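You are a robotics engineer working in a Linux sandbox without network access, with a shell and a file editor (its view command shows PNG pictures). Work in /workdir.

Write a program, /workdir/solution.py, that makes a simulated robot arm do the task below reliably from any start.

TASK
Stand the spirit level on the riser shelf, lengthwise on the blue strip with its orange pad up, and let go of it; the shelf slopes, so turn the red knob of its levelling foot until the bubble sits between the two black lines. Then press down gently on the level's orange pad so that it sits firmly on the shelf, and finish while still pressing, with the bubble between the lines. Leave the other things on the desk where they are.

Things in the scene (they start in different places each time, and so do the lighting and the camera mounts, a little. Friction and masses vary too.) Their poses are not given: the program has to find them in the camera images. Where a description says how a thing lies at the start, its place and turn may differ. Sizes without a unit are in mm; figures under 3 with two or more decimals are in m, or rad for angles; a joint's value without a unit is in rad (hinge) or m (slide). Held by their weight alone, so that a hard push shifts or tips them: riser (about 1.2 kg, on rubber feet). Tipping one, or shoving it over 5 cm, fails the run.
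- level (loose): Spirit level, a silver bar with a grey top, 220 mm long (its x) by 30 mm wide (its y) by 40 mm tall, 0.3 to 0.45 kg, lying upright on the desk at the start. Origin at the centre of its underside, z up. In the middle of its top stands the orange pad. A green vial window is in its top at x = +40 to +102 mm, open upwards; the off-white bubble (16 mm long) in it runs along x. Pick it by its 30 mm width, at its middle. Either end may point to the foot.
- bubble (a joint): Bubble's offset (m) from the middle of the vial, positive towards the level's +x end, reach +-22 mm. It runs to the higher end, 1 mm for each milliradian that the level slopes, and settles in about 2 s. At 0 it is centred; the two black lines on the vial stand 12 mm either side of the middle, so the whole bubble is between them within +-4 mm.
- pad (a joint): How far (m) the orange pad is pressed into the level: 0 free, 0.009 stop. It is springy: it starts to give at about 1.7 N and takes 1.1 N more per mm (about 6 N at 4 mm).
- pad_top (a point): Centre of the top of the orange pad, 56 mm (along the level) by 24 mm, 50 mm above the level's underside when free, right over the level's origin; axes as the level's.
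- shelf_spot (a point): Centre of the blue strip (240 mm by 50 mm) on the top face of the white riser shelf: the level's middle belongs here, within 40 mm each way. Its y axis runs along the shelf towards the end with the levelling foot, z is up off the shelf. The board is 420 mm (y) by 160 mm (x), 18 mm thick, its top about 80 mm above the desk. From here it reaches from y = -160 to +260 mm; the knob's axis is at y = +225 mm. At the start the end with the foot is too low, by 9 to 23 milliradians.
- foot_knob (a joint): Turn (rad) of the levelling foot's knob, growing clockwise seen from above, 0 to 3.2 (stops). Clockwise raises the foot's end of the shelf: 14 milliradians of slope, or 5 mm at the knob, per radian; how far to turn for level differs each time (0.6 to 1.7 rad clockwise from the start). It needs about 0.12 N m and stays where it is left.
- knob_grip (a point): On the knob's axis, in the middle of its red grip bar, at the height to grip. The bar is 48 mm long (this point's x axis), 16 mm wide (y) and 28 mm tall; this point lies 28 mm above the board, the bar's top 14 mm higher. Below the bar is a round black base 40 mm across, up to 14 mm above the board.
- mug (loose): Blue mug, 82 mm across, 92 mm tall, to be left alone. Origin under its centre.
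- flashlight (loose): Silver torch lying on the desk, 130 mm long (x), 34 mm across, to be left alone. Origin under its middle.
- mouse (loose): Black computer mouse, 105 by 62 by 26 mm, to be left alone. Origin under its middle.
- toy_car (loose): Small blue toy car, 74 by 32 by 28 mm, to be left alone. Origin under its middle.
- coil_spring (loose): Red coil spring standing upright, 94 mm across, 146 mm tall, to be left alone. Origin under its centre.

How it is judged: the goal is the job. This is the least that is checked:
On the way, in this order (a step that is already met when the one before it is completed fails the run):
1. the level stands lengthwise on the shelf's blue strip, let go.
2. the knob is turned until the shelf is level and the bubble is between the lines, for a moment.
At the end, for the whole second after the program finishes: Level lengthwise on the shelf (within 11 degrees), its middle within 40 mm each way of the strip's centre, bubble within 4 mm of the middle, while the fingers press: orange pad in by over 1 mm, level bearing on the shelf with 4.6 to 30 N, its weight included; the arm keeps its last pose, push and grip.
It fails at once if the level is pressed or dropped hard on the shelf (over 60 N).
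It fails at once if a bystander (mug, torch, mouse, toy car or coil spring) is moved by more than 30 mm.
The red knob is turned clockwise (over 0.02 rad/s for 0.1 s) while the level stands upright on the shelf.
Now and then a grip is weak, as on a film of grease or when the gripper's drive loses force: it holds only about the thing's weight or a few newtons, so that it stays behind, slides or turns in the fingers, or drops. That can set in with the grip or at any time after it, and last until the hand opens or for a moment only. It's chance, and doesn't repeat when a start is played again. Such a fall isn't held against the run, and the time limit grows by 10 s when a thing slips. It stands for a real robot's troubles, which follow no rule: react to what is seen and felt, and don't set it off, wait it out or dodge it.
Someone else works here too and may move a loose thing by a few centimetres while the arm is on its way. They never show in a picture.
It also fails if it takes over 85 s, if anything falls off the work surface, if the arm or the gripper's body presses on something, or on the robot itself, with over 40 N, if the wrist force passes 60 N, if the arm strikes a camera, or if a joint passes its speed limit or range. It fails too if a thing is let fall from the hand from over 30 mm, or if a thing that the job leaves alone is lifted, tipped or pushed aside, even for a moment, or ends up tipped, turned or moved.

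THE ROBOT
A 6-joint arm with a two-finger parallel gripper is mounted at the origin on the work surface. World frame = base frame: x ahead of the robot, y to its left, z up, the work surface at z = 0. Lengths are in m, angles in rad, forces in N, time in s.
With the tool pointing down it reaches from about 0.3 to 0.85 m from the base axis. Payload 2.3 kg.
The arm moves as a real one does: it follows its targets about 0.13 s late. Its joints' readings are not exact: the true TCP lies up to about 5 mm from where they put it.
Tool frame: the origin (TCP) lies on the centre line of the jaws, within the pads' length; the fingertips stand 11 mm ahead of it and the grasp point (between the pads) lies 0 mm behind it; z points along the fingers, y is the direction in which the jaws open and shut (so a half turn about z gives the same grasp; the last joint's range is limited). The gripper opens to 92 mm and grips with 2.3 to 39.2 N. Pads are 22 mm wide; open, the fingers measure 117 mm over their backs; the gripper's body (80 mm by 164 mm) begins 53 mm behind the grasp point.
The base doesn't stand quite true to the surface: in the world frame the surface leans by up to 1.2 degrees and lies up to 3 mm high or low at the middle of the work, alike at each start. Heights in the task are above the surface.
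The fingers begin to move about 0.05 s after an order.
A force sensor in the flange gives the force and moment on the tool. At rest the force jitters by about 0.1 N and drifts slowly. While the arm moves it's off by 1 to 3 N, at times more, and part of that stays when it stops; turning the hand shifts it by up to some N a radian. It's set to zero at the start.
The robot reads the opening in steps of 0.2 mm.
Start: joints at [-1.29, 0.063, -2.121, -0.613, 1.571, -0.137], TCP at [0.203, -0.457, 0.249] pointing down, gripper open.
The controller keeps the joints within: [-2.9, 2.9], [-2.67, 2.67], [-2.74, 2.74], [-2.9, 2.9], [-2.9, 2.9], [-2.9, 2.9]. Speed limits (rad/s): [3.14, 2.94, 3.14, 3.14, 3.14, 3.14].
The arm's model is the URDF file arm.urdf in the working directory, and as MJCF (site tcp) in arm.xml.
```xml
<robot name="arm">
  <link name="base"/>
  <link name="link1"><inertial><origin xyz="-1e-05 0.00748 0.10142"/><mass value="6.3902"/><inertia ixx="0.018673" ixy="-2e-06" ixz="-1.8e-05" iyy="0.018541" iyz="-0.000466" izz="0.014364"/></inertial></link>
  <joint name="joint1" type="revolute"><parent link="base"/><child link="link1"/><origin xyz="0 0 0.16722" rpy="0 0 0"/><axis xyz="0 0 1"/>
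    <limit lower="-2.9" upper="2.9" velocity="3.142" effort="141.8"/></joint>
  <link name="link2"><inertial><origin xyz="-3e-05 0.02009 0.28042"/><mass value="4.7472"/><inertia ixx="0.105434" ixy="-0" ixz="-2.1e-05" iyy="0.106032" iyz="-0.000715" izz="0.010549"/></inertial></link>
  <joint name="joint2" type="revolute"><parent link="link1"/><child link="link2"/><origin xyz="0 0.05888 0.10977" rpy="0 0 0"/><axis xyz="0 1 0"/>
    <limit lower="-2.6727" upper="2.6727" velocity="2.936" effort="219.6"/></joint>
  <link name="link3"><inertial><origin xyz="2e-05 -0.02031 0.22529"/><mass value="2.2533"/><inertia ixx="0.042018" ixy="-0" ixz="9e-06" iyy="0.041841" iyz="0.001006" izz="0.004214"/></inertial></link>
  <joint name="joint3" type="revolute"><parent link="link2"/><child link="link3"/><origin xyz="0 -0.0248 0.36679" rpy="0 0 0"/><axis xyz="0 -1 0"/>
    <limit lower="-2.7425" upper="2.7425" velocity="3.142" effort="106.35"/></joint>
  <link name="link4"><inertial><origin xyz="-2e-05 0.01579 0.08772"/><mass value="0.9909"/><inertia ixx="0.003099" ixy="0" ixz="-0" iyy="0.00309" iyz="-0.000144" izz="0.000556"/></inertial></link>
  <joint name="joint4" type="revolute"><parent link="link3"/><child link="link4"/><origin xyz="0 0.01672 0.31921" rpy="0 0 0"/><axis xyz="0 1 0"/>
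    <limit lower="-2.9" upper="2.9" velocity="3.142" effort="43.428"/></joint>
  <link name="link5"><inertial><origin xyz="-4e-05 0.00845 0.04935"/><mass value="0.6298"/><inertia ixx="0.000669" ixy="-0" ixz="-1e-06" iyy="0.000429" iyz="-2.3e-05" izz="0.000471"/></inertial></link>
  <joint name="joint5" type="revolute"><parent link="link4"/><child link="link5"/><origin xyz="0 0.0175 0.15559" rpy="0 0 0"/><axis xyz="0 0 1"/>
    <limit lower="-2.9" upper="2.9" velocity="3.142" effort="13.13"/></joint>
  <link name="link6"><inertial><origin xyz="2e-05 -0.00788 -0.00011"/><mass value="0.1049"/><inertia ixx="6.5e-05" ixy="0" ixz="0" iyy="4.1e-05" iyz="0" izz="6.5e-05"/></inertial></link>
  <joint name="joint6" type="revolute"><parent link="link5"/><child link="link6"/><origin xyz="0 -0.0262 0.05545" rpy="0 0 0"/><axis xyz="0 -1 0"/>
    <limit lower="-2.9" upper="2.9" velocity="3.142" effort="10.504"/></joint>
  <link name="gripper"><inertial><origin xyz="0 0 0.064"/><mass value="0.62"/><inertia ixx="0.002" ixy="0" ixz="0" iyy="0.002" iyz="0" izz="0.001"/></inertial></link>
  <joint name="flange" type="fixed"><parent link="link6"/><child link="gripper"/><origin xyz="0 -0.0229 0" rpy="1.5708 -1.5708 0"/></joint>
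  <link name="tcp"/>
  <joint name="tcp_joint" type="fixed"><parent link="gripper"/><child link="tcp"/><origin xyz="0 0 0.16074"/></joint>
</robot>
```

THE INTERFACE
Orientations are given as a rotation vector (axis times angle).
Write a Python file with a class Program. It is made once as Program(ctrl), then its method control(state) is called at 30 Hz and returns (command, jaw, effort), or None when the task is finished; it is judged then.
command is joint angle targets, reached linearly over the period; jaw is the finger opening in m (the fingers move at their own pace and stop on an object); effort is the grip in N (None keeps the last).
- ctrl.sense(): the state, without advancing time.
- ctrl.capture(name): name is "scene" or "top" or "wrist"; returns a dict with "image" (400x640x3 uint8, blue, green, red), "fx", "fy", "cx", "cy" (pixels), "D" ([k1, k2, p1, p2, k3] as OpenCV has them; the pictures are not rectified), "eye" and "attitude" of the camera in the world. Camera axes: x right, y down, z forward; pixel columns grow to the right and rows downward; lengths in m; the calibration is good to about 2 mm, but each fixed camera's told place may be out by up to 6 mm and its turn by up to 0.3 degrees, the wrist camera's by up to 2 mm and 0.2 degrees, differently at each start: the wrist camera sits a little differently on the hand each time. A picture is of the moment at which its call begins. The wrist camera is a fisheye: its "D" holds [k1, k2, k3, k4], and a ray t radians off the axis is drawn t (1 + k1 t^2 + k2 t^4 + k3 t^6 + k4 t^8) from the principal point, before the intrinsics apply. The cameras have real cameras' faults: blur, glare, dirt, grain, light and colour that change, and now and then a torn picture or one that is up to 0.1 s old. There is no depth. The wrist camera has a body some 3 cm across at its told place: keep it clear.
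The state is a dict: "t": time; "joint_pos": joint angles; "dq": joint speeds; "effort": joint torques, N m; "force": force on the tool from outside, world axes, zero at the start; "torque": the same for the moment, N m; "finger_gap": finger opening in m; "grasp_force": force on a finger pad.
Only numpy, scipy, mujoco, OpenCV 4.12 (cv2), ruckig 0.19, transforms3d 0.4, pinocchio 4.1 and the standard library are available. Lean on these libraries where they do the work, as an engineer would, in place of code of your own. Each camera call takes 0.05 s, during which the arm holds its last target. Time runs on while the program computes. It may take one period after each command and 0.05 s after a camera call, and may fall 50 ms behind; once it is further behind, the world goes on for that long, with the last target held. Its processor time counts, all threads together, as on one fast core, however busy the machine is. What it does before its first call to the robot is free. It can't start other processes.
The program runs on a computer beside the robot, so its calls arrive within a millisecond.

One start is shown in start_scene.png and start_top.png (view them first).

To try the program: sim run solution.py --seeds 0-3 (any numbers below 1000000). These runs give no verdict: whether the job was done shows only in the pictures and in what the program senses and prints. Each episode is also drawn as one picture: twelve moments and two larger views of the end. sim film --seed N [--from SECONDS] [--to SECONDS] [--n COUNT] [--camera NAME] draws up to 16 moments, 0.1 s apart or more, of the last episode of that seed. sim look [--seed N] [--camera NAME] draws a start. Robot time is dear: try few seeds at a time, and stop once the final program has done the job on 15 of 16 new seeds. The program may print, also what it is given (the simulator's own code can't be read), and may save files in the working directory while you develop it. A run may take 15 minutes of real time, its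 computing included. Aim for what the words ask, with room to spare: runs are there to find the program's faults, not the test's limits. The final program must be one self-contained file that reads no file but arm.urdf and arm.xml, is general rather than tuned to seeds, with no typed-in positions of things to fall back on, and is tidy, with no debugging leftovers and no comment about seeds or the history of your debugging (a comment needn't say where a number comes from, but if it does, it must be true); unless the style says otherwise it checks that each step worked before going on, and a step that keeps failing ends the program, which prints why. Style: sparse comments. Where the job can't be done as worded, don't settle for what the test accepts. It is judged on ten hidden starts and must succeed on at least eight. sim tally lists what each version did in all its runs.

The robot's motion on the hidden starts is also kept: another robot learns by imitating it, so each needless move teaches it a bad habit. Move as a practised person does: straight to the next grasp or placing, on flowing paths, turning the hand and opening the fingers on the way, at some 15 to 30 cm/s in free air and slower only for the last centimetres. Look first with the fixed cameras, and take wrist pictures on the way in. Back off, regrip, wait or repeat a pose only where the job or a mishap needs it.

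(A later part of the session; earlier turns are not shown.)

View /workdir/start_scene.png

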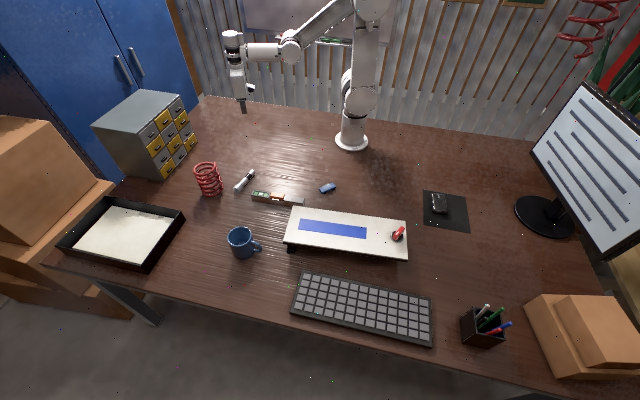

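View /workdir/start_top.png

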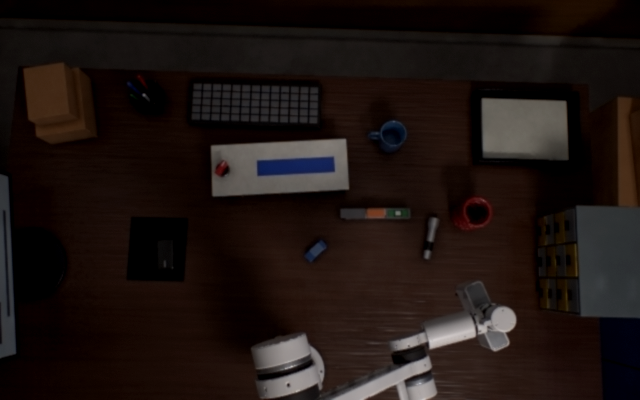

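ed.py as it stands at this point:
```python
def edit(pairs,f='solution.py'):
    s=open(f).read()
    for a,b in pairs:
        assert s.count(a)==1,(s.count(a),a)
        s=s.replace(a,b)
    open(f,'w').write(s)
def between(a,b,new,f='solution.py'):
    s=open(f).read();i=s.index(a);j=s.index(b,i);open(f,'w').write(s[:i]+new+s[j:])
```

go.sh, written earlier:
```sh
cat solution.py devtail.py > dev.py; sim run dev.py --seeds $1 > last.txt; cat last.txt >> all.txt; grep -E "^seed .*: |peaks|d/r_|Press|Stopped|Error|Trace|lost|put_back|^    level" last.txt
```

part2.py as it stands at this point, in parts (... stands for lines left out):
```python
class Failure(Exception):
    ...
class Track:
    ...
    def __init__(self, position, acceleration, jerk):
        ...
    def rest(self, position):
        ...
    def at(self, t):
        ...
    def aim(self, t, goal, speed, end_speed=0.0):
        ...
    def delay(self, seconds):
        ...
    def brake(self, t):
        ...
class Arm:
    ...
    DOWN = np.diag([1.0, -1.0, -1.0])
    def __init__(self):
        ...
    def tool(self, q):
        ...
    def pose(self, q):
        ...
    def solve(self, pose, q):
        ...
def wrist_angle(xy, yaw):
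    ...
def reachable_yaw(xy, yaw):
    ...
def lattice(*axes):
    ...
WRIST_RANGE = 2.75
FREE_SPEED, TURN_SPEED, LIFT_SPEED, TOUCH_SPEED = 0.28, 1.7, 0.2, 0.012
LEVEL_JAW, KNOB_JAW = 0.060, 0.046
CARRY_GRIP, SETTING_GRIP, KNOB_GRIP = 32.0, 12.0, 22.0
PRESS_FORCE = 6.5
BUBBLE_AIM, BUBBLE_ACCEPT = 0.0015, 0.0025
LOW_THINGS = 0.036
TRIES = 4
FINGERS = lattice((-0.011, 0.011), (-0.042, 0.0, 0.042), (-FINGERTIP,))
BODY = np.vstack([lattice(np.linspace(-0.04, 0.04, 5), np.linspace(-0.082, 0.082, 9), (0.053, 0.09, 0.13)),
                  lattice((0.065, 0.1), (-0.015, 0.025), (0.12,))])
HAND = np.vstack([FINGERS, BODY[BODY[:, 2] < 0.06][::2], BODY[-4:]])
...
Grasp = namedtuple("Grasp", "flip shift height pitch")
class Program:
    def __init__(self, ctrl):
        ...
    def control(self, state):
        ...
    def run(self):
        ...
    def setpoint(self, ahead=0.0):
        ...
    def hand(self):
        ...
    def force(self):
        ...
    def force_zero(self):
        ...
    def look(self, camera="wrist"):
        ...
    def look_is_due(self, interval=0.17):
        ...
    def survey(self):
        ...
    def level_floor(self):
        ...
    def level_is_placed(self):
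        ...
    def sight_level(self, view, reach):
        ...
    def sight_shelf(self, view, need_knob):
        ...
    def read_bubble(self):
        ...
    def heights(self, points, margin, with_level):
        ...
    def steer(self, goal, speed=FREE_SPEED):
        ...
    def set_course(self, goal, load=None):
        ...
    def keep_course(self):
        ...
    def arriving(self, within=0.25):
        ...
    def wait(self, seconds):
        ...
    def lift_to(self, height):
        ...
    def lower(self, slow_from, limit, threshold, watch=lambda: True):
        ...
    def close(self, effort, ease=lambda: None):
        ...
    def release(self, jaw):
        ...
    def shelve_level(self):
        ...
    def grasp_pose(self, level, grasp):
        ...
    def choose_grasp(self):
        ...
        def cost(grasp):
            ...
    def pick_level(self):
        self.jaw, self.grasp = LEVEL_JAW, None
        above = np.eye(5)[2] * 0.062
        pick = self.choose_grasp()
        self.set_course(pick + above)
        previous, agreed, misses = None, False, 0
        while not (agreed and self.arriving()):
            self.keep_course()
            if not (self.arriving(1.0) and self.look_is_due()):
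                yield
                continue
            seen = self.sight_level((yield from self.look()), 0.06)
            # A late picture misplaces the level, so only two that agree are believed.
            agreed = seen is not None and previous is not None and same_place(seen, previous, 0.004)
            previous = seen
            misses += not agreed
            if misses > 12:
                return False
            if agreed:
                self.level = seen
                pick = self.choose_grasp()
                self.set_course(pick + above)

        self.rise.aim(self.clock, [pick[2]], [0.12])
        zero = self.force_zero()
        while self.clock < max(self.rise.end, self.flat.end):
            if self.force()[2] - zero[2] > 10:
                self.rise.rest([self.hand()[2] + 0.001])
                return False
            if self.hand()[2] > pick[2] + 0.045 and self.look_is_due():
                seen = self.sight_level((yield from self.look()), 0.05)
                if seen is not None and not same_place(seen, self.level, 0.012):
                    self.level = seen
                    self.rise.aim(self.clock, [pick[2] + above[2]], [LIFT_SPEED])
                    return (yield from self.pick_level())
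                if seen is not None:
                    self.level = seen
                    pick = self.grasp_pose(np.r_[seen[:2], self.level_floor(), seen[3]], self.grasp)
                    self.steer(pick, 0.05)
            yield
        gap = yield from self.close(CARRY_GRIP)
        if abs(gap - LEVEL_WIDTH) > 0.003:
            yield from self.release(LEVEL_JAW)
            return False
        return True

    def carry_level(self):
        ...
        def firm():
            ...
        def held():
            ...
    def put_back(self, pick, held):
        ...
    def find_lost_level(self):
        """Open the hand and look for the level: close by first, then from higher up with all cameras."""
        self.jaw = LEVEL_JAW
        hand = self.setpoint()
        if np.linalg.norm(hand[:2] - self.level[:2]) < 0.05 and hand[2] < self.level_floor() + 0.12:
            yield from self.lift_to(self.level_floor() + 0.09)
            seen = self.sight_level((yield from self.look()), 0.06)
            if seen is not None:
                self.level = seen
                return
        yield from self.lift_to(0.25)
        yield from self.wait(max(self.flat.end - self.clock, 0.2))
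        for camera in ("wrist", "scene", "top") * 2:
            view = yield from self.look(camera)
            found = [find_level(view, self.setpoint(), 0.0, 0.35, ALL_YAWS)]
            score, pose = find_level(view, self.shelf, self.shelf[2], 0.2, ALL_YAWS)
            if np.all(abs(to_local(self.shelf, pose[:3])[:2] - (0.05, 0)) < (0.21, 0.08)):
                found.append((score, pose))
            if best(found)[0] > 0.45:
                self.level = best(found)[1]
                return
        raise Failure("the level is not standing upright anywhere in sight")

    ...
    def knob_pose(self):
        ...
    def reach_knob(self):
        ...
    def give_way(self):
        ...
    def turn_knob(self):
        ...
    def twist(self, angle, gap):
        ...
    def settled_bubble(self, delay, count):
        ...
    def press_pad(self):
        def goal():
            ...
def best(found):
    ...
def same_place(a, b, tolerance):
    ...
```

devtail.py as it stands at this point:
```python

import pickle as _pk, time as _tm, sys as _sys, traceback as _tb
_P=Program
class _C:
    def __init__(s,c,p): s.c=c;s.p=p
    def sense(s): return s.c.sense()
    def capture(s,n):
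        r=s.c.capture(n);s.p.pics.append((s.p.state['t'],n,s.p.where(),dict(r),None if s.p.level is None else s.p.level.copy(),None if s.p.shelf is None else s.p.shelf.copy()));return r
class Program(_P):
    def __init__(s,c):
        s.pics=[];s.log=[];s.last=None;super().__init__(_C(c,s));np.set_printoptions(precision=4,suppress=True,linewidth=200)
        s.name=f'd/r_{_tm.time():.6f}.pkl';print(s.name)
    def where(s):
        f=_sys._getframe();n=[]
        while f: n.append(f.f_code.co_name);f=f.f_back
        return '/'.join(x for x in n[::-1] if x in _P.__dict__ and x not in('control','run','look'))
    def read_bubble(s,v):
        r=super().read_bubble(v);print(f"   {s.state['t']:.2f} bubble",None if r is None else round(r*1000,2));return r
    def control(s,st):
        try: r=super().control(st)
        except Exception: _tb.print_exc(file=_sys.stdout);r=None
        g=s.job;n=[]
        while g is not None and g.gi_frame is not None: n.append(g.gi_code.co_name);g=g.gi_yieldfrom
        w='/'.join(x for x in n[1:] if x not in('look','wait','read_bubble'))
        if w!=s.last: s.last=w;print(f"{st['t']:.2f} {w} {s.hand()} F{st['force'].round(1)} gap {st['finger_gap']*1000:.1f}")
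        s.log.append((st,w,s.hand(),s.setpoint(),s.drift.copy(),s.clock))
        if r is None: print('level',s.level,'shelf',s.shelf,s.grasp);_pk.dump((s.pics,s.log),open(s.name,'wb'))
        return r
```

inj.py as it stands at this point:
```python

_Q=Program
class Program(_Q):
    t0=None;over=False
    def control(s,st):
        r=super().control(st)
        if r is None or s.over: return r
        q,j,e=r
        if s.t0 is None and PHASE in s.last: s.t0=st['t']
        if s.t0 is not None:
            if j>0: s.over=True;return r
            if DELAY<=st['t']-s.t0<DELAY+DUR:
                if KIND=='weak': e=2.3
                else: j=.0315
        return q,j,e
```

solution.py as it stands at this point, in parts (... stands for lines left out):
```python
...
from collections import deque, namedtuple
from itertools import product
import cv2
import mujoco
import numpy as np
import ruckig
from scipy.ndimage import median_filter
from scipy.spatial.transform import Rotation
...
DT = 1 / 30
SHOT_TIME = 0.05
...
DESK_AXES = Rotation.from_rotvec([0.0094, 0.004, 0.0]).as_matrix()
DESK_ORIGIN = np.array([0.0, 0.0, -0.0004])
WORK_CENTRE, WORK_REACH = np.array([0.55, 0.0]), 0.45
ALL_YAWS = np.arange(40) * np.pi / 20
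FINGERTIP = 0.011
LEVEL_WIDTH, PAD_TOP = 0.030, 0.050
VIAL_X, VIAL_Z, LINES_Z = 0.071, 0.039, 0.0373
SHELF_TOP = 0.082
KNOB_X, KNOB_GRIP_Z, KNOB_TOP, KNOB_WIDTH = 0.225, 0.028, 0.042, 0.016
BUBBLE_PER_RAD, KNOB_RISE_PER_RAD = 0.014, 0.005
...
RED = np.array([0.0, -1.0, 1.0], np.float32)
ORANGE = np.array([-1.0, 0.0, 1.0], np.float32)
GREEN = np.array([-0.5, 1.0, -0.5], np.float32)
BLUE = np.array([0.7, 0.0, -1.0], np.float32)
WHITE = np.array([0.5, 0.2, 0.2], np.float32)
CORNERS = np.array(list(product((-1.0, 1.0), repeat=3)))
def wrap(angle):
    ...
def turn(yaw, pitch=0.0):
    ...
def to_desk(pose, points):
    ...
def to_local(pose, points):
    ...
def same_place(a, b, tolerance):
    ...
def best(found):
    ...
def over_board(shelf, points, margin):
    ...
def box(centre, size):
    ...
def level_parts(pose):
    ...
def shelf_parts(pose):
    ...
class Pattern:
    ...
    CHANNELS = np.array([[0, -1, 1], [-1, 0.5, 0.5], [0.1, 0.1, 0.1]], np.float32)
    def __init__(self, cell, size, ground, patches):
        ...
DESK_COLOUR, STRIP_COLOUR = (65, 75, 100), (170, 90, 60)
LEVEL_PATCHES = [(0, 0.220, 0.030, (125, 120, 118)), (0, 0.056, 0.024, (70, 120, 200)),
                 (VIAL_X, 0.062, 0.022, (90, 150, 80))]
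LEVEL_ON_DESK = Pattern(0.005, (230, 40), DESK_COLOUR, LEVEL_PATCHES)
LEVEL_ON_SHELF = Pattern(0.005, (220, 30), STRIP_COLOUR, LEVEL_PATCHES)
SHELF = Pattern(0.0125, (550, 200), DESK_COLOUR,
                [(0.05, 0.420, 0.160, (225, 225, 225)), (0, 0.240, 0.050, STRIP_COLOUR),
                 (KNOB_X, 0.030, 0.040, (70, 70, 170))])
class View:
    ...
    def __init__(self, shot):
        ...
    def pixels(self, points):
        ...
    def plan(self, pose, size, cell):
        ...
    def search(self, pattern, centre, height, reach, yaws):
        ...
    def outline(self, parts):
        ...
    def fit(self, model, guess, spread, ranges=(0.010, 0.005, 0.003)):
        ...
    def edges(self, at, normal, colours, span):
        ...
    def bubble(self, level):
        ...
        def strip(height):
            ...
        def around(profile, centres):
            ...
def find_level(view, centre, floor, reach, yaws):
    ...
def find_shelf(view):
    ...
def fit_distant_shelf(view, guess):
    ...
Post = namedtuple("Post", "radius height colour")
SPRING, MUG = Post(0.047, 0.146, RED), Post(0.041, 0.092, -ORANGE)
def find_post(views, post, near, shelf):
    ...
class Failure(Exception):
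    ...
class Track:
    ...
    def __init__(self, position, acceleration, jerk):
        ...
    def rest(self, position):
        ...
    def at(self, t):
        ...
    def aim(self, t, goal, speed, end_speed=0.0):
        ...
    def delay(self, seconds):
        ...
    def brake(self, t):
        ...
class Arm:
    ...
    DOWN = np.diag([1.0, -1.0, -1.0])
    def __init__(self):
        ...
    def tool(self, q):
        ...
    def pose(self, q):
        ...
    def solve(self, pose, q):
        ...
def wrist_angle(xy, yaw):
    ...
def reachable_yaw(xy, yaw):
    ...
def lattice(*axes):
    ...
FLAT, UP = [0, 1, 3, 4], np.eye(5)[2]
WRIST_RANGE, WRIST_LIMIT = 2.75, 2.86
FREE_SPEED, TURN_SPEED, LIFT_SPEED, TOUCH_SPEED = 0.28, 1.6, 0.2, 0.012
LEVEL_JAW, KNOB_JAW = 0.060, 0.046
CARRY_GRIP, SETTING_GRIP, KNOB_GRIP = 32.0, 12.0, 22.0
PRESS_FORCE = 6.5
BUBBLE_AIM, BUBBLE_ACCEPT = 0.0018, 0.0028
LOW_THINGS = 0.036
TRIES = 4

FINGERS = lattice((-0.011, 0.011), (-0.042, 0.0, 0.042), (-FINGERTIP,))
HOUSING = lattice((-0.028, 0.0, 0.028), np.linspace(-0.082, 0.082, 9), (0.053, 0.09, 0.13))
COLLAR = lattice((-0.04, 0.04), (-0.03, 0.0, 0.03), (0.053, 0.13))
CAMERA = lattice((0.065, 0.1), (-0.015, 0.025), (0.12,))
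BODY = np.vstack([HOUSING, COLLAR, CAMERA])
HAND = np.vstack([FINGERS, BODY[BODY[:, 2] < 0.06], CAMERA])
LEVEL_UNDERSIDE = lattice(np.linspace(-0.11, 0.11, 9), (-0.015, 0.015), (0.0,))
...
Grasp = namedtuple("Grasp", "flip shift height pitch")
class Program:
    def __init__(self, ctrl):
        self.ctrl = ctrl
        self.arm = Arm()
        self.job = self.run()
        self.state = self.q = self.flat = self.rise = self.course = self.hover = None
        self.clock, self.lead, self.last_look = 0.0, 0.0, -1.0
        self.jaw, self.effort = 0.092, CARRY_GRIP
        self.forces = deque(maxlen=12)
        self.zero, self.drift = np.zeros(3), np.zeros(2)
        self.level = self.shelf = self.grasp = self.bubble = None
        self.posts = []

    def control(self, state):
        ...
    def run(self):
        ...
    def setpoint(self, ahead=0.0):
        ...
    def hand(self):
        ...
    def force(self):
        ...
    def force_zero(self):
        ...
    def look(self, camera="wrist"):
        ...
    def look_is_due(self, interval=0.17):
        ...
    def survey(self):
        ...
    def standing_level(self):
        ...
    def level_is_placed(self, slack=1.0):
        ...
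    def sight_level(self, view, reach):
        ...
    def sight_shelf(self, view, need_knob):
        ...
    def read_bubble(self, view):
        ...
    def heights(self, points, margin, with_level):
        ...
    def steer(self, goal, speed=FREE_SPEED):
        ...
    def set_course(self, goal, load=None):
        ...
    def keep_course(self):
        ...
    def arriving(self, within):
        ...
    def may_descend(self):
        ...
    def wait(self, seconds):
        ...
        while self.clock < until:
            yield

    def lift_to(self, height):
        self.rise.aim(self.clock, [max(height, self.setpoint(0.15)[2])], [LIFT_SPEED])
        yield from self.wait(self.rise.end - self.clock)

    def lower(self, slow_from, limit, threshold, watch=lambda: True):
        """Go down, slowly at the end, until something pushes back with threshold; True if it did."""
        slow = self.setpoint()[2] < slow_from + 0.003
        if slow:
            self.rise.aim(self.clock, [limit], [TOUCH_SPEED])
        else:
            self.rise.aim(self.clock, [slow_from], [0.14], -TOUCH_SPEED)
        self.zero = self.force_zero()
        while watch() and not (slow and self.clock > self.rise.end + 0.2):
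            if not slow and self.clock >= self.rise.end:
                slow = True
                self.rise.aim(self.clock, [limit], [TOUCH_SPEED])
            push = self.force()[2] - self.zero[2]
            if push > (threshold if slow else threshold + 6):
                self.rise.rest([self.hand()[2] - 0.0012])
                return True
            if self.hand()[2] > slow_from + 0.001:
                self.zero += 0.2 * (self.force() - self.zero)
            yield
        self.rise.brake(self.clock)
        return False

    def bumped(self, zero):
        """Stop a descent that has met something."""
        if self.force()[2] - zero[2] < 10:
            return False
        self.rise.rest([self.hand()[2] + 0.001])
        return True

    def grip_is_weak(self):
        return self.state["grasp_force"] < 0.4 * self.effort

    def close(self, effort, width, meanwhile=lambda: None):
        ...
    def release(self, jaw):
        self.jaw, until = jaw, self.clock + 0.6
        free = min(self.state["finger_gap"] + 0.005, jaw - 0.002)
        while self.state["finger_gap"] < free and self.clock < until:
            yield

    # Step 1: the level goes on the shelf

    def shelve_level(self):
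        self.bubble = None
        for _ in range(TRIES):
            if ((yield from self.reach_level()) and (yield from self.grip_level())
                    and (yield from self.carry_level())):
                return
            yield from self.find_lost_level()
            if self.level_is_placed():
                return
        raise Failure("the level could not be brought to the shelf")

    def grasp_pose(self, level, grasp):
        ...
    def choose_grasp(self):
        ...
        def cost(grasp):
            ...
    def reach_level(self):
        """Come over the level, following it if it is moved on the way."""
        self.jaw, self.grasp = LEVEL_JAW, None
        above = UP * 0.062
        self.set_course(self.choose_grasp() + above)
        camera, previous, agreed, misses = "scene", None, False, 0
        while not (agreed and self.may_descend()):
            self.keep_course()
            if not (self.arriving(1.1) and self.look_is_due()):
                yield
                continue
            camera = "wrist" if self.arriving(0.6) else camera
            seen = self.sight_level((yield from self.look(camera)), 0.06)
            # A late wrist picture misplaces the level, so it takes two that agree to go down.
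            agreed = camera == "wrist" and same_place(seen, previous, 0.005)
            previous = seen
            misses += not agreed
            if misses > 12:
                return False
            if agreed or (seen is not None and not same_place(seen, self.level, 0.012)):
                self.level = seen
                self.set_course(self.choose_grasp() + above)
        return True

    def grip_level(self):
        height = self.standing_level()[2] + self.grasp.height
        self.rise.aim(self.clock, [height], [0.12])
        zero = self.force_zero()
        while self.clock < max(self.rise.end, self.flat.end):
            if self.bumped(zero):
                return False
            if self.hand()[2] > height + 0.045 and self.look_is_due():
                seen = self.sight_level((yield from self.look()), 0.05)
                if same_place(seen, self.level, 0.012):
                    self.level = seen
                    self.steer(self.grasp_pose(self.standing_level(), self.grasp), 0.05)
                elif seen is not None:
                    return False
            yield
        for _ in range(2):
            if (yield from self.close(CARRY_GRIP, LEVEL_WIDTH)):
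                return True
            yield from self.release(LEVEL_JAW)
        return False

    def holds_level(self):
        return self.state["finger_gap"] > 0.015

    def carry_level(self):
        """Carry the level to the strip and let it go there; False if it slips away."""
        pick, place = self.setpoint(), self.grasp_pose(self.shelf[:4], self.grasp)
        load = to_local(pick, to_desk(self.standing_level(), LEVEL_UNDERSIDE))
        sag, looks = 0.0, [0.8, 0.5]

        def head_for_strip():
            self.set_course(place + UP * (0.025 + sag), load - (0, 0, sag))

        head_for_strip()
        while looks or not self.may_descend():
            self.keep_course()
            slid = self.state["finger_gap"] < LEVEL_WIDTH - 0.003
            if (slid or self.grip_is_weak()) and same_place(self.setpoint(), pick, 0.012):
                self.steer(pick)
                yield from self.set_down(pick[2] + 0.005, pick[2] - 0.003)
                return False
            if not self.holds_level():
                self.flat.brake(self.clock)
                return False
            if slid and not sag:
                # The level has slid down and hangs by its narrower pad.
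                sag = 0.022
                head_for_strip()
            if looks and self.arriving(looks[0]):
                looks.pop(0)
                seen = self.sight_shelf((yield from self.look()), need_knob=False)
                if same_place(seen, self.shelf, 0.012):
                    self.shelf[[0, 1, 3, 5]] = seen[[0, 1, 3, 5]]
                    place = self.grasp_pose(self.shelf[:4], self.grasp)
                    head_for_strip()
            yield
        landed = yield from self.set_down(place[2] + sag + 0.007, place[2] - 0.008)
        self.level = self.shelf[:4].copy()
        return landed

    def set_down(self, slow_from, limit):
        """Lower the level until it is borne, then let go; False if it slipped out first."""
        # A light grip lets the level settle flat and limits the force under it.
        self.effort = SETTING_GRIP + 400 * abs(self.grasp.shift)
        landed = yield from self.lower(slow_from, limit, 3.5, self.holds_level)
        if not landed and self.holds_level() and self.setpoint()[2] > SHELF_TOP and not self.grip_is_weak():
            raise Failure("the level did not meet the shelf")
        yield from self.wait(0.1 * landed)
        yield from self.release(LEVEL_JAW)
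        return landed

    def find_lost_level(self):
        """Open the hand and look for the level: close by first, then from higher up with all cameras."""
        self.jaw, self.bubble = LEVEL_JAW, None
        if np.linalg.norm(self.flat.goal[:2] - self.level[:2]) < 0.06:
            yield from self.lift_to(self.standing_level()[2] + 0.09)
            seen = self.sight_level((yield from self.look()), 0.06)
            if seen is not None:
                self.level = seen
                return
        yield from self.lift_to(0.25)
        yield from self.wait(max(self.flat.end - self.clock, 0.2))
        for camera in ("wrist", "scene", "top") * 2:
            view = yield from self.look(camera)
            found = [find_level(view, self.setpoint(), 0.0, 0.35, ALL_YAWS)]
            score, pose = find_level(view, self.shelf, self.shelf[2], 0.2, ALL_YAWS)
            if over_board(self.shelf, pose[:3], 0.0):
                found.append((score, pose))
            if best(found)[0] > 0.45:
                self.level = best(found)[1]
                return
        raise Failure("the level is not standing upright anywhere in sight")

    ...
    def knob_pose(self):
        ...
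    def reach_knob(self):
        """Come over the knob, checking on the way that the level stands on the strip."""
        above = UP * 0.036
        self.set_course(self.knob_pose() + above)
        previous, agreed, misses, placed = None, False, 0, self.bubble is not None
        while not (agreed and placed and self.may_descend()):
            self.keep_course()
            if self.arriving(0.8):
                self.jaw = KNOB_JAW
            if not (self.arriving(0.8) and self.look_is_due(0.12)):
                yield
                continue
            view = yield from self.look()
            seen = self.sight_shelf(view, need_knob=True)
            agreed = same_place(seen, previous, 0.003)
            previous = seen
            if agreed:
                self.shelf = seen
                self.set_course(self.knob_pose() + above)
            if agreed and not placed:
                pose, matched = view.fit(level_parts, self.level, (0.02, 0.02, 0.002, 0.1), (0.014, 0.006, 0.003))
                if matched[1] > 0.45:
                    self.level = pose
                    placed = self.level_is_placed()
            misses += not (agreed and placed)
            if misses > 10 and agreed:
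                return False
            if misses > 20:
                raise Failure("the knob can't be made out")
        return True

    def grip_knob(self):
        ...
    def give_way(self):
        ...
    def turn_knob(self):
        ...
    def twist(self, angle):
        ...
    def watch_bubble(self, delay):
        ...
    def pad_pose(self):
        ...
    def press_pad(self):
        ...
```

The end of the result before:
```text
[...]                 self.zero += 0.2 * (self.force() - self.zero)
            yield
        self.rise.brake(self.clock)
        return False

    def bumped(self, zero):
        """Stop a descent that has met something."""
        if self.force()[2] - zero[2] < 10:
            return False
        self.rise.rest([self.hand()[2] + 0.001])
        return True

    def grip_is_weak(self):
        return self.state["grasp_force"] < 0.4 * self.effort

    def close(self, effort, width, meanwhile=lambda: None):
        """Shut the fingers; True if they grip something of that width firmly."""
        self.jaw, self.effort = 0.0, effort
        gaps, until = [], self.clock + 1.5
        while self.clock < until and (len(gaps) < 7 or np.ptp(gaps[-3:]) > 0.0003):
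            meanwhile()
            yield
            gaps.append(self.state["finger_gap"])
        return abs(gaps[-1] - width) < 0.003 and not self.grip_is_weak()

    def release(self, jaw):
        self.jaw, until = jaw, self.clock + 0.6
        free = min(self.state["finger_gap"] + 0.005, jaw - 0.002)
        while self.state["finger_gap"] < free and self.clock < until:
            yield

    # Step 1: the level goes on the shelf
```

```bash
cd /workdir; python - <<'E'
from ed import *
between("    def lower(self","    def bumped",'''    def lower(self, slow_from, limit, threshold, speed=TOUCH_SPEED, watch=lambda: True):
        """Go down, slowly at the end, until something pushes back with threshold; True if it did."""
        (height,), (velocity,), _ = self.rise.at(self.clock)
        slow = height + 0.3 * max(velocity, 0.0) < slow_from + 0.003
        if slow:
            self.rise.aim(self.clock, [limit], [speed])
        else:
            self.rise.aim(self.clock, [slow_from], [0.14], -speed)
        self.zero = self.force_zero()
        while watch() and not (slow and self.clock > self.rise.end + 0.2):
            if not slow and self.clock >= self.rise.end:
                slow = True
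                self.rise.aim(self.clock, [limit], [speed])
            if self.force()[2] - self.zero[2] > (threshold if slow else threshold + 6):
                self.rise.rest([self.hand()[2] - 0.1 * speed])
                return True
            if self.hand()[2] > slow_from + 0.001:
                self.zero += 0.2 * (self.force() - self.zero)
            yield
        if self.setpoint()[2] < self.hand()[2]:
            self.rise.rest([self.hand()[2]])
        else:
            self.rise.brake(self.clock)
        return False

''')
between("    def set_down(self","    def find_lost",'''    def set_down(self, height):
        """Lower the level until it is borne, with the hand near height, and let go; False if it slipped."""
        # A light grip lets the level settle flat and limits the force under it.
        self.effort = SETTING_GRIP + 400 * abs(self.grasp.shift)
        landed = False
        if not self.level_has_slid():
            landed = yield from self.lower(height + 0.007, height - 0.008, 3.5,
                                           watch=lambda: not self.level_has_slid())
        if not landed and self.holds_level() and self.hand()[2] > height + PAD_SAG:
            landed = yield from self.lower(height + PAD_SAG + 0.004, height, 3.5, TOUCH_SPEED / 2, self.holds_level)
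        if landed:
            yield from self.wait(0.1)
        yield from self.release(LEVEL_JAW)
        return landed

''')
edit([("""        return self.state["finger_gap"] > 0.015
""","""        return self.state["finger_gap"] > 0.015

    def level_has_slid(self):
        \"\"\"The fingers have left the level's sides, for its narrower pad at best.\"\"\"
        return self.state["finger_gap"] < LEVEL_WIDTH - 0.003
"""),
("""            slid = self.state["finger_gap"] < LEVEL_WIDTH - 0.003
            if (slid or""","""            if (self.level_has_slid() or"""),
("self.set_down(pick[2] + 0.005, pick[2] - 0.003)","self.set_down(pick[2])"),
("""            if slid and not sag:
                # The level has slid down and hangs by its narrower pad.
                sag = 0.022
""","""            if self.level_has_slid() and not sag:
                sag = PAD_SAG
"""),
("self.set_down(place[2] + sag + 0.007, place[2] - 0.008)","self.set_down(place[2])"),
("LOW_THINGS = 0.036\n","LOW_THINGS, PAD_SAG = 0.036, 0.032\n"),
("""                return True
            yield from self.release(LEVEL_JAW)
        return False
""","""                return True
            if not self.holds_level():
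                break
            yield from self.release(LEVEL_JAW)
        return False
"""),
("""    def shelve_level(self):
        self.bubble = None
""","""    def shelve_level(self):
        self.seen_in_place = False
"""),
("self.jaw, self.bubble = LEVEL_JAW, None","self.jaw = LEVEL_JAW"),
("""                self.level = seen
                return
        yield from self.lift_to(0.25)""","""                self.level = seen
                self.seen_in_place = self.level_is_placed()
                return
        yield from self.lift_to(0.25)"""),
("""                self.level = best(found)[1]
""","""                self.level = best(found)[1]
                self.seen_in_place = self.level_is_placed()
"""),
("previous, agreed, misses, placed = None, False, 0, self.bubble is not None\n        while not (agreed and placed and","previous, agreed, misses = None, False, 0\n        while not (agreed and self.seen_in_place and"),
("if agreed and not placed:","if agreed and not self.seen_in_place:"),
("                    placed = self.level_is_placed()\n            misses += not (agreed and placed)","                    self.seen_in_place = self.level_is_placed()\n            misses += not (agreed and self.seen_in_place)"),
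("        self.posts = []\n","        self.posts, self.seen_in_place = [], False\n"),
])
edit([("print('level',s.level,'shelf',s.shelf,s.grasp)","s.final()"),
("    def control(s,st):","""    def final(s):
        print('level',s.level,'shelf',s.shelf,s.grasp and np.array(s.grasp),'q6max %.2f'%max(abs(l[0]['joint_pos'][5]) for l in s.log))
        for k,n in enumerate(('top','scene')):
            S0=[p[5] for p in s.pics if p[5] is not None][0]
            a=fit_distant_shelf(View(s.pics[k][3]),S0);b=fit_distant_shelf(View(s.ctrl.capture(n)),a[1]);print('    riser moved',n,((b[1]-a[1])[[0,1,3]]*1000).round(1),round(b[0],2))
    def control(s,st):""")],'devtail.py')
E
sed -i 's/put_back|/put_back|riser|/' go.sh
sed -i 's/else: j=.0315/else: j=.0312/' inj.py
inj(){ (cat solution.py devtail.py; echo "PHASE,KIND,DELAY,DUR='$2','$3',$4,$5"; cat inj.py) > inj_$1.py; sim run inj_$1.py --seeds $1 > inj_$1.txt; }
inj 34 carry_level weak 0.25 99 & inj 35 set_down drop 0.0 0.3 & inj 36 carry_level drop 0.9 0.06 & inj 37 carry_level drop 0.05 0.3; wait; cat inj_3[4-7].txt | grep -v "^ *[0-9.]* bubble [-0-9]"
```

```text
seed 34: ran (21.78 s, 0.17 s of it while the program computed)
  peaks (forces smoothed over 0.04 s; joint_speed as a share of its limit): {'wrist_N': 10.98, 'joint_speed': 0.73}
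  printed:
    d/r_1799223864.741634.pkl
    0.00 survey [ 0.2017 -0.4542  0.2544 -1.153  -0.0087] F[0. 0. 0.] gap 91.9
    0.20 shelve_level/reach_level [ 0.2018 -0.4541  0.2544 -1.153  -0.0086] F[ 0.1 -0.1  0. ] gap 91.9
    1.95 shelve_level/grip_level [ 0.4075 -0.2623  0.1162 -0.089   0.001 ] F[0.9 0.5 0.1] gap 60.1
    2.78 shelve_level/grip_level/close [ 0.403  -0.2509  0.025  -0.0866  0.0073] F[ 0.5 -0.1 -0.6] gap 60.1
    3.18 shelve_level/carry_level [ 0.4053 -0.2532  0.027  -0.0879 -0.0017] F[-0.1  0.5 -1.1] gap 29.7
    3.48 shelve_level/carry_level/set_down/lower [ 0.4044 -0.2529  0.0288 -0.0888  0.0036] F[ 0.1 -0.9 -5.6] gap 29.9
    4.92 shelve_level/carry_level/set_down [ 0.4027 -0.2519  0.0313 -0.089   0.0078] F[-0.6  1.5  4.1] gap 29.9
    5.02 shelve_level/carry_level/set_down/release [ 0.404  -0.253   0.0312 -0.0892  0.0031] F[ 0.6  0.3 -4.3] gap 29.9
    5.15 shelve_level/find_lost_level/lift_to [ 0.405  -0.2539  0.031  -0.0893 -0.0013] F[0.8 0.8 0.2] gap 36.2
    5.95 shelve_level/find_lost_level [ 0.4059 -0.2544  0.0918 -0.0893 -0.0071] F[ 0.5 -0.7  0.7] gap 60.1
    5.98 shelve_level/reach_level [ 0.4057 -0.2542  0.0919 -0.0894 -0.0059] F[ 0.3 -0.6 -0.1] gap 60.1
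    6.55 shelve_level/grip_level [ 0.4037 -0.2515  0.0874 -0.088   0.0012] F[ 1.1  0.5 -0.1] gap 60.1
    7.48 shelve_level/grip_level/close [ 0.4014 -0.25    0.0241 -0.0881  0.0074] F[ 0.7  0.9 -0.5] gap 60.1
    7.88 shelve_level/carry_level [ 0.4039 -0.2518  0.0269 -0.0873 -0.0015] F[-0.3  0.4 -0.7] gap 29.7
    9.72 shelve_level/carry_level/set_down/lower [ 0.4293  0.0641  0.1342 -1.2837 -0.0002] F[ 1.1  2.  -4.5] gap 29.7
    10.85 shelve_level/carry_level/set_down [ 0.435   0.1214  0.1099 -1.5042  0.    ] F[-1.8  0.3  6.2] gap 29.9
    10.95 shelve_level/carry_level/set_down/release [ 0.4357  0.1216  0.1098 -1.5041  0.0002] F[-2.6  0.2 11.3] gap 29.9
    11.08 reach_knob [ 0.4354  0.1215  0.1095 -1.5041  0.0002] F[0.2 0.6 0.5] gap 36.2
    12.78 turn_knob/grip_knob [ 0.4185  0.3442  0.1481 -0.5953  0.0015] F[ 0.5  0.  -0.7] gap 46.0
    13.50 turn_knob/grip_knob/close [ 0.4193  0.3492  0.1072 -0.6313  0.0022] F[ 1.   0.1 -0.9] gap 46.0
    13.90 turn_knob/twist [ 0.4202  0.3492  0.108  -0.6301 -0.0026] F[-0.2 -4.2  3.3] gap 15.9
    15.60 turn_knob/watch_bubble [ 0.4202  0.3487  0.114  -1.7681  0.0005] F[ 4.1 -1.9  0. ] gap 15.9
    16.53 turn_knob/release [ 0.4202  0.3487  0.1139 -1.7729  0.0008] F[ 3.8 -0.8  2.2] gap 15.9
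    16.72 press_pad [ 0.4194  0.3489  0.113  -1.7735  0.0005] F[-0.1  0.7 -0.6] gap 22.1
    18.40 press_pad/lower [ 0.4314  0.1567  0.1615 -0.0919  0.0007] F[ 0.6  1.3 -0.6] gap 0.4
    19.63 press_pad/watch_bubble [ 0.4361  0.122   0.1419  0.2439 -0.0017] F[-1.4  0.3  5.2] gap 0.4
    Pressing with 6.6 N, bubble at +0.0 mm
    20.33  [ 0.4361  0.122   0.1408  0.2439 -0.0014] F[-0.8  0.8  6.6] gap 0.4
    level [0.4341 0.1226 0.0811 1.6428] shelf [ 0.4333  0.1247  0.0848  1.6295  0.0054 -1.773 ] [3.1416 0.     0.026  0.    ] q6max 2.33
        riser moved top [ 0.3  1.6 -1.2] 0.73
        riser moved scene [-0.3  2.1  5.7] 0.83
seed 34 drawn, picture: /workdir/pics/film_30_34.png
1 run
seed 35: ran (31.58 s, 0.28 s of it while the program computed)
  peaks (forces smoothed over 0.04 s; joint_speed as a share of its limit): {'wrist_N': 38.88, 'joint_speed': 0.74}; upsets: ['level was moved 22 mm at 1.5 s']
  printed:
    d/r_1799223864.558512.pkl
    0.00 survey [ 0.2017 -0.4541  0.2544 -1.153  -0.0086] F[0. 0. 0.] gap 91.9
    0.20 shelve_level/reach_level [ 0.2017 -0.4542  0.2544 -1.153  -0.0086] F[-0.   0.1 -0.1] gap 91.9
    2.35 shelve_level/grip_level [ 0.5192 -0.3541  0.1258  1.0178 -0.0016] F[1.5 1.3 0.5] gap 60.1
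    3.33 shelve_level/grip_level/close [ 0.5445 -0.3369  0.0258  1.1357 -0.0009] F[ 0.4  2.2 -0.2] gap 60.1
    3.73 shelve_level/carry_level [ 0.5457 -0.3376  0.0267  1.1362  0.0004] F[ 1.   1.7 -0.1] gap 29.7
    5.87 shelve_level/carry_level/set_down/lower [ 0.486  -0.036   0.1346 -1.0673 -0.0007] F[-0.1  0.2 -4.9] gap 29.7
    6.30 shelve_level/carry_level/set_down [ 0.4729  0.0156  0.1258 -1.3749 -0.004 ] F[-5.4 -1.2 26.9] gap 28.5
    6.40 shelve_level/carry_level/set_down/release [ 0.4755  0.0159  0.1257 -1.3815 -0.0061] F[-6.5 -0.2 36.1] gap 27.9
    6.53 reach_knob [ 0.4726  0.0162  0.1273 -1.3838 -0.0033] F[0.  0.2 1.1] gap 33.2
    10.20 turn_knob/grip_knob [ 0.4268  0.2359  0.1454 -0.5404  0.0007] F[1.1 0.3 0.4] gap 46.0
       10.27 bubble None
       10.48 bubble None
       10.70 bubble None
       10.92 bubble None
    11.00 turn_knob/grip_knob/close [ 0.4247  0.2354  0.1065 -0.4469  0.0022] F[1.3 0.5 0.2] gap 46.0
    11.40 turn_knob/twist [ 0.4254  0.2352  0.1078 -0.4448 -0.0022] F[ 0.2 -3.7  2.7] gap 15.9
    13.23 turn_knob/watch_bubble [ 0.4256  0.2347  0.1142 -1.7195  0.0008] F[ 2.1 -2.6  1.9] gap 15.9
       13.80 bubble None
       13.98 bubble None
    14.90 turn_knob/twist [ 0.4255  0.2346  0.114  -1.7244  0.0012] F[2.7 3.4 3.9] gap 15.9
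    16.72 turn_knob/watch_bubble [ 0.4253  0.2349  0.1078 -0.534   0.0022] F[-0.8  4.8  7.5] gap 15.9
       17.25 bubble None
       17.43 bubble None
       17.62 bubble None
       17.80 bubble None
       17.98 bubble None
    17.98 turn_knob/release [ 0.4253  0.2349  0.1078 -0.5312  0.0022] F[-0.6  4.4  7. ] gap 15.9
    18.17 press_pad [ 0.425   0.2343  0.1072 -0.5308  0.0017] F[1.3 1.  0.2] gap 22.1
    19.88 press_pad/lower [ 0.4719  0.0106  0.1578  0.4502 -0.0005] F[1.2 3.1 0.2] gap 0.4
    20.95 press_pad/watch_bubble [ 0.4795 -0.0029  0.1405  0.455  -0.0015] F[-0.3  2.8  5.5] gap 0.4
    Pressing with 6.4 N, bubble at -13.8 mm
    21.65 reach_knob [ 0.4795 -0.0029  0.1395  0.455  -0.0014] F[0.4 2.  6.5] gap 0.4
    22.87 turn_knob/grip_knob [ 0.4355  0.188   0.1537 -0.3367 -0.    ] F[0.2 1.  0.8] gap 43.2
    23.67 turn_knob/grip_knob/close [ 0.425   0.2337  0.1082 -0.5397  0.0016] F[0.6 0.8 0.8] gap 46.0
    24.07 turn_knob/twist [ 0.4255  0.2353  0.1093 -0.538  -0.0016] F[-2.  -3.6  0.7] gap 15.9
    25.63 turn_knob/watch_bubble [ 0.4256  0.235   0.1144 -1.5336  0.0005] F[ 1.6 -2.9 -0.8] gap 15.9
    26.53 turn_knob/release [ 0.4254  0.2348  0.1143 -1.5375  0.0013] F[2.5 2.4 1.6] gap 15.9
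    26.72 press_pad [ 0.4248  0.2341  0.1136 -1.5386 -0.001 ] F[-1.4 -0.5  0.2] gap 22.1
    28.37 press_pad/lower [ 0.4687  0.0385  0.1595  0.1102 -0.0005] F[ 2.1  0.6 -0.6] gap 0.4
    29.43 press_pad/watch_bubble [ 0.4788  0.0023  0.1423  0.4634 -0.0024] F[1.5 2.5 5.6] gap 0.4
    Pressing with 6.6 N, bubble at +0.2 mm
    30.13  [ 0.4788  0.0023  0.1416  0.4634 -0.0025] F[1.6 2.2 6.6] gap 0.4
    level [0.4756 0.0026 0.0801 1.8486] shelf [ 0.4675  0.0143  0.0828  1.7589  0.002  -4.6794] [3.1416 0.     0.026  0.    ] q6max 2.54
        riser moved top [ 0.7 -0.1  6.1] 0.62
        riser moved scene [-2.2  1.3 -0.3] 0.59
seed 35 drawn, picture: /workdir/pics/film_29_35.png
1 run
seed 36: ran (17.72 s, 0.38 s of it while the program computed)
  peaks (forces smoothed over 0.04 s; joint_speed as a share of its limit): {'wrist_N': 23.36, 'joint_speed': 0.69}
  printed:
    d/r_1799223864.453376.pkl
    0.00 survey [ 0.2017 -0.4541  0.2544 -1.153  -0.0086] F[0. 0. 0.] gap 91.9
    0.20 shelve_level/reach_level [ 0.2017 -0.4542  0.2544 -1.153  -0.0086] F[-0.1  0.1  0. ] gap 91.9
    1.68 shelve_level/grip_level [ 0.3673 -0.3825  0.1646 -1.3894  0.0013] F[-0.2  0.4  0.1] gap 60.1
    2.93 shelve_level/grip_level/close [ 0.4256 -0.3527  0.0247 -1.484   0.0051] F[-0.3 -0.1  0.2] gap 60.1
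    3.33 shelve_level/carry_level [ 0.4273 -0.3544  0.0267 -1.4836 -0.0007] F[-0.6  0.7 -0.5] gap 29.7
    5.87 shelve_level/carry_level/set_down/lower [ 0.5527  0.1275  0.1347  1.3156 -0.001 ] F[ 1.1  2.9 -4.2] gap 29.3
    6.33 shelve_level/carry_level/set_down [ 0.5707  0.1656  0.1213  1.5225 -0.0012] F[-5.8  2.2 24.9] gap 29.7
    6.43 shelve_level/carry_level/set_down/release [ 0.5731  0.1661  0.1214  1.5228 -0.0024] F[-4.5  1.9 16.3] gap 29.7
    6.57 reach_knob [ 0.5713  0.1658  0.1211  1.5227 -0.001 ] F[-0.2  3.4 -0.3] gap 36.0
    8.23 turn_knob/grip_knob [ 0.5791  0.3583  0.1582 -0.0698 -0.0041] F[ 0.7  0.4 -0.8] gap 46.0
    9.00 turn_knob/grip_knob/close [ 0.5803  0.3894  0.105  -0.3706  0.0015] F[ 0.5  1.3 -0.6] gap 46.0
    9.40 turn_knob/twist [ 0.5807  0.3896  0.1057 -0.3725 -0.0011] F[-0.5 -0.9  1.6] gap 16.1
    11.57 turn_knob/watch_bubble [ 0.5794  0.3881  0.1139 -1.9836  0.0016] F[-1.3 -1.3 -0.4] gap 15.9
    12.50 turn_knob/release [ 0.5793  0.388   0.114  -1.9879  0.0019] F[-0.3  5.9 -0.5] gap 15.9
    12.68 press_pad [ 0.5792  0.3867  0.1132 -1.9895 -0.0014] F[-1.5 -0.3  0. ] gap 22.1
    14.43 press_pad/lower [ 0.5736  0.1938  0.1622 -0.1848 -0.0019] F[ 0.7  0.6 -0.6] gap 0.4
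    15.53 press_pad/watch_bubble [ 0.5734  0.164   0.1428  0.134  -0.0017] F[-0.9  2.1  5.4] gap 0.4
    Pressing with 6.4 N, bubble at +0.8 mm
    16.27  [ 0.5734  0.164   0.1418  0.1341 -0.0015] F[-0.9  1.9  6.4] gap 0.4
    level [0.5726 0.1654 0.0807 1.5332] shelf [ 0.5694  0.1643  0.0839  1.5217  0.0042 -1.9888] [0.    0.    0.026 0.   ] q6max 2.48
        riser moved top [ 0.3 -0.3  3.3] 0.67
        riser moved scene [-1.6  0.8 11.8] 0.8
seed 36 drawn, picture: /workdir/pics/film_31_36.png
1 run
seed 37: ran (26.43 s, 0.5 s of it while the program computed)
  peaks (forces smoothed over 0.04 s; joint_speed as a share of its limit): {'wrist_N': 25.15, 'joint_speed': 0.69}
  printed:
    d/r_1799223864.987433.pkl
    0.00 survey [ 0.2018 -0.4541  0.2544 -1.153  -0.0086] F[0. 0. 0.] gap 91.9
    0.20 shelve_level/reach_level [ 0.2018 -0.4541  0.2544 -1.153  -0.0086] F[ 0.   0.1 -0. ] gap 91.9
    2.45 shelve_level/grip_level [ 0.4383 -0.2604  0.1075 -1.8894 -0.0008] F[ 2.6  1.3 -0. ] gap 60.1
    3.50 shelve_level/grip_level/close [ 0.4364 -0.2601  0.0248 -1.8788  0.0023] F[ 2.   1.5 -0.5] gap 60.1
    3.90 shelve_level/carry_level [ 0.4382 -0.2615  0.0269 -1.8787 -0.0004] F[ 2.1  1.6 -2.6] gap 29.7
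    4.03 shelve_level/carry_level/set_down/lower [ 0.4383 -0.2615  0.0269 -1.8786 -0.0004] F[ 2.   1.2 -0.3] gap 30.1
    4.67 shelve_level/carry_level/set_down [ 0.4383 -0.2616  0.0388 -1.8785 -0.0013] F[-4.8  6.2 25.9] gap 29.7
    4.77 shelve_level/carry_level/set_down/release [ 0.4392 -0.2623  0.0366 -1.8785 -0.0027] F[-5.   5.8 23.8] gap 29.9
    4.90 shelve_level/find_lost_level/lift_to [ 0.4382 -0.2615  0.0365 -1.8785 -0.0004] F[1.1 2.  0. ] gap 36.0
    5.67 shelve_level/find_lost_level [ 0.4385 -0.2613  0.0908 -1.878  -0.002 ] F[2.4 1.9 0.8] gap 60.1
    5.70 shelve_level/reach_level [ 0.4384 -0.2613  0.0911 -1.878  -0.0016] F[2.  2.  0.7] gap 60.1
    6.27 shelve_level/grip_level [ 0.4399 -0.2618  0.0871 -1.8766  0.0008] F[ 1.1  1.7 -0.4] gap 60.1
    7.20 shelve_level/grip_level/close [ 0.4387 -0.2605  0.0245 -1.8766  0.0026] F[ 1.7  2.  -0.1] gap 60.1
    7.60 shelve_level/carry_level [ 0.4406 -0.2619  0.0268 -1.8762 -0.0003] F[ 1.9  1.3 -2.8] gap 29.7
    7.77 shelve_level/carry_level/set_down/lower [ 0.4406 -0.2619  0.0268 -1.8762 -0.0003] F[ 1.5  1.6 -1.7] gap 29.9
    9.37 shelve_level/carry_level/set_down [ 0.4407 -0.262   0.0268 -1.876  -0.0007] F[-0.3  3.   3.4] gap 29.9
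    9.47 shelve_level/carry_level/set_down/release [ 0.4414 -0.2626  0.0268 -1.8762 -0.0018] F[-1.4  3.7  8.6] gap 29.9
    9.60 shelve_level/find_lost_level/lift_to [ 0.4414 -0.2626  0.0267 -1.8761 -0.0017] F[ 1.2  2.  -0.4] gap 36.2
    10.43 shelve_level/find_lost_level [ 0.4411 -0.2619  0.0911 -1.8759 -0.002 ] F[ 1.5  1.3 -0.4] gap 60.1
    10.47 shelve_level/reach_level [ 0.4408 -0.2617  0.091  -1.8759 -0.0015] F[ 1.6  1.5 -0.5] gap 60.1
    11.60 shelve_level/grip_level [ 0.4427 -0.2634  0.088  -1.8733 -0.0001] F[ 1.4  1.6 -0.1] gap 60.1
    12.53 shelve_level/grip_level/close [ 0.4405 -0.2621  0.0244 -1.8764  0.0027] F[ 1.7  2.2 -0.6] gap 60.1
    12.93 shelve_level/carry_level [ 0.4425 -0.2636  0.0268 -1.8765 -0.0005] F[ 0.7  2.4 -3.3] gap 29.7
    14.43 shelve_level/carry_level/set_down/lower [ 0.5627 -0.0828  0.1343 -1.5934 -0.0004] F[ 1.9  2.6 -4. ] gap 29.7
    15.17 shelve_level/carry_level/set_down [ 0.6    -0.0323  0.115  -1.497  -0.0007] F[-1.6  1.   1.9] gap 29.9
    15.27 shelve_level/carry_level/set_down/release [ 0.6003 -0.0322  0.1147 -1.4965 -0.0009] F[-0.5  0.5  1.3] gap 29.9
    15.40 reach_knob [ 0.6003 -0.0319  0.1147 -1.496  -0.0008] F[ 0.1  1.1 -0.2] gap 36.2
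    16.98 turn_knob/grip_knob [ 0.5849  0.1875  0.1541 -0.2683 -0.0026] F[ 1.4 -2.3 -0.3] gap 46.0
    17.82 turn_knob/grip_knob/close [ 0.5775  0.1935  0.1045 -0.2243  0.0048] F[ 1.  -2.  -0.8] gap 46.0
    18.22 turn_knob/twist [ 0.5786  0.1923  0.1056 -0.2247 -0.0023] F[ -0.9 -10.7   1.7] gap 16.1
    20.38 turn_knob/watch_bubble [ 0.5781  0.1912  0.1138 -1.8276 -0.0034] F[ 2.3 -5.  -0.5] gap 15.9
    21.28 turn_knob/release [ 0.5781  0.1912  0.1139 -1.8309 -0.0034] F[ 2.2 -4.9 -0.5] gap 15.9
    21.47 press_pad [ 0.5777  0.1923  0.1137 -1.8314  0.0006] F[ 0.9  2.4 -0.8] gap 22.1
    23.18 press_pad/lower [ 0.598   0.0018  0.1633 -0.0852 -0.0048] F[ 1.6 -2.7 -1.3] gap 0.4
    24.28 press_pad/watch_bubble [ 0.6024 -0.0305  0.1434  0.267  -0.002 ] F[ 0.7 -2.1  5. ] gap 0.4
    Pressing with 6.4 N, bubble at +0.0 mm
    24.98  [ 0.6023 -0.0305  0.1424  0.267  -0.0016] F[ 1.6 -2.5  6.1] gap 0.4
    level [ 0.6005 -0.0299  0.0803  1.6788] shelf [ 0.5965 -0.0312  0.0844  1.6509  0.0053 -1.8317] [3.1416 0.     0.026  0.    ] q6max 2.03
        riser moved top [ 5.2 -3.7 20.3] 0.47
        riser moved scene [-1.4  0.1 13. ] 0.83
seed 37 drawn, picture: /workdir/pics/film_28_37.png
1 run
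```

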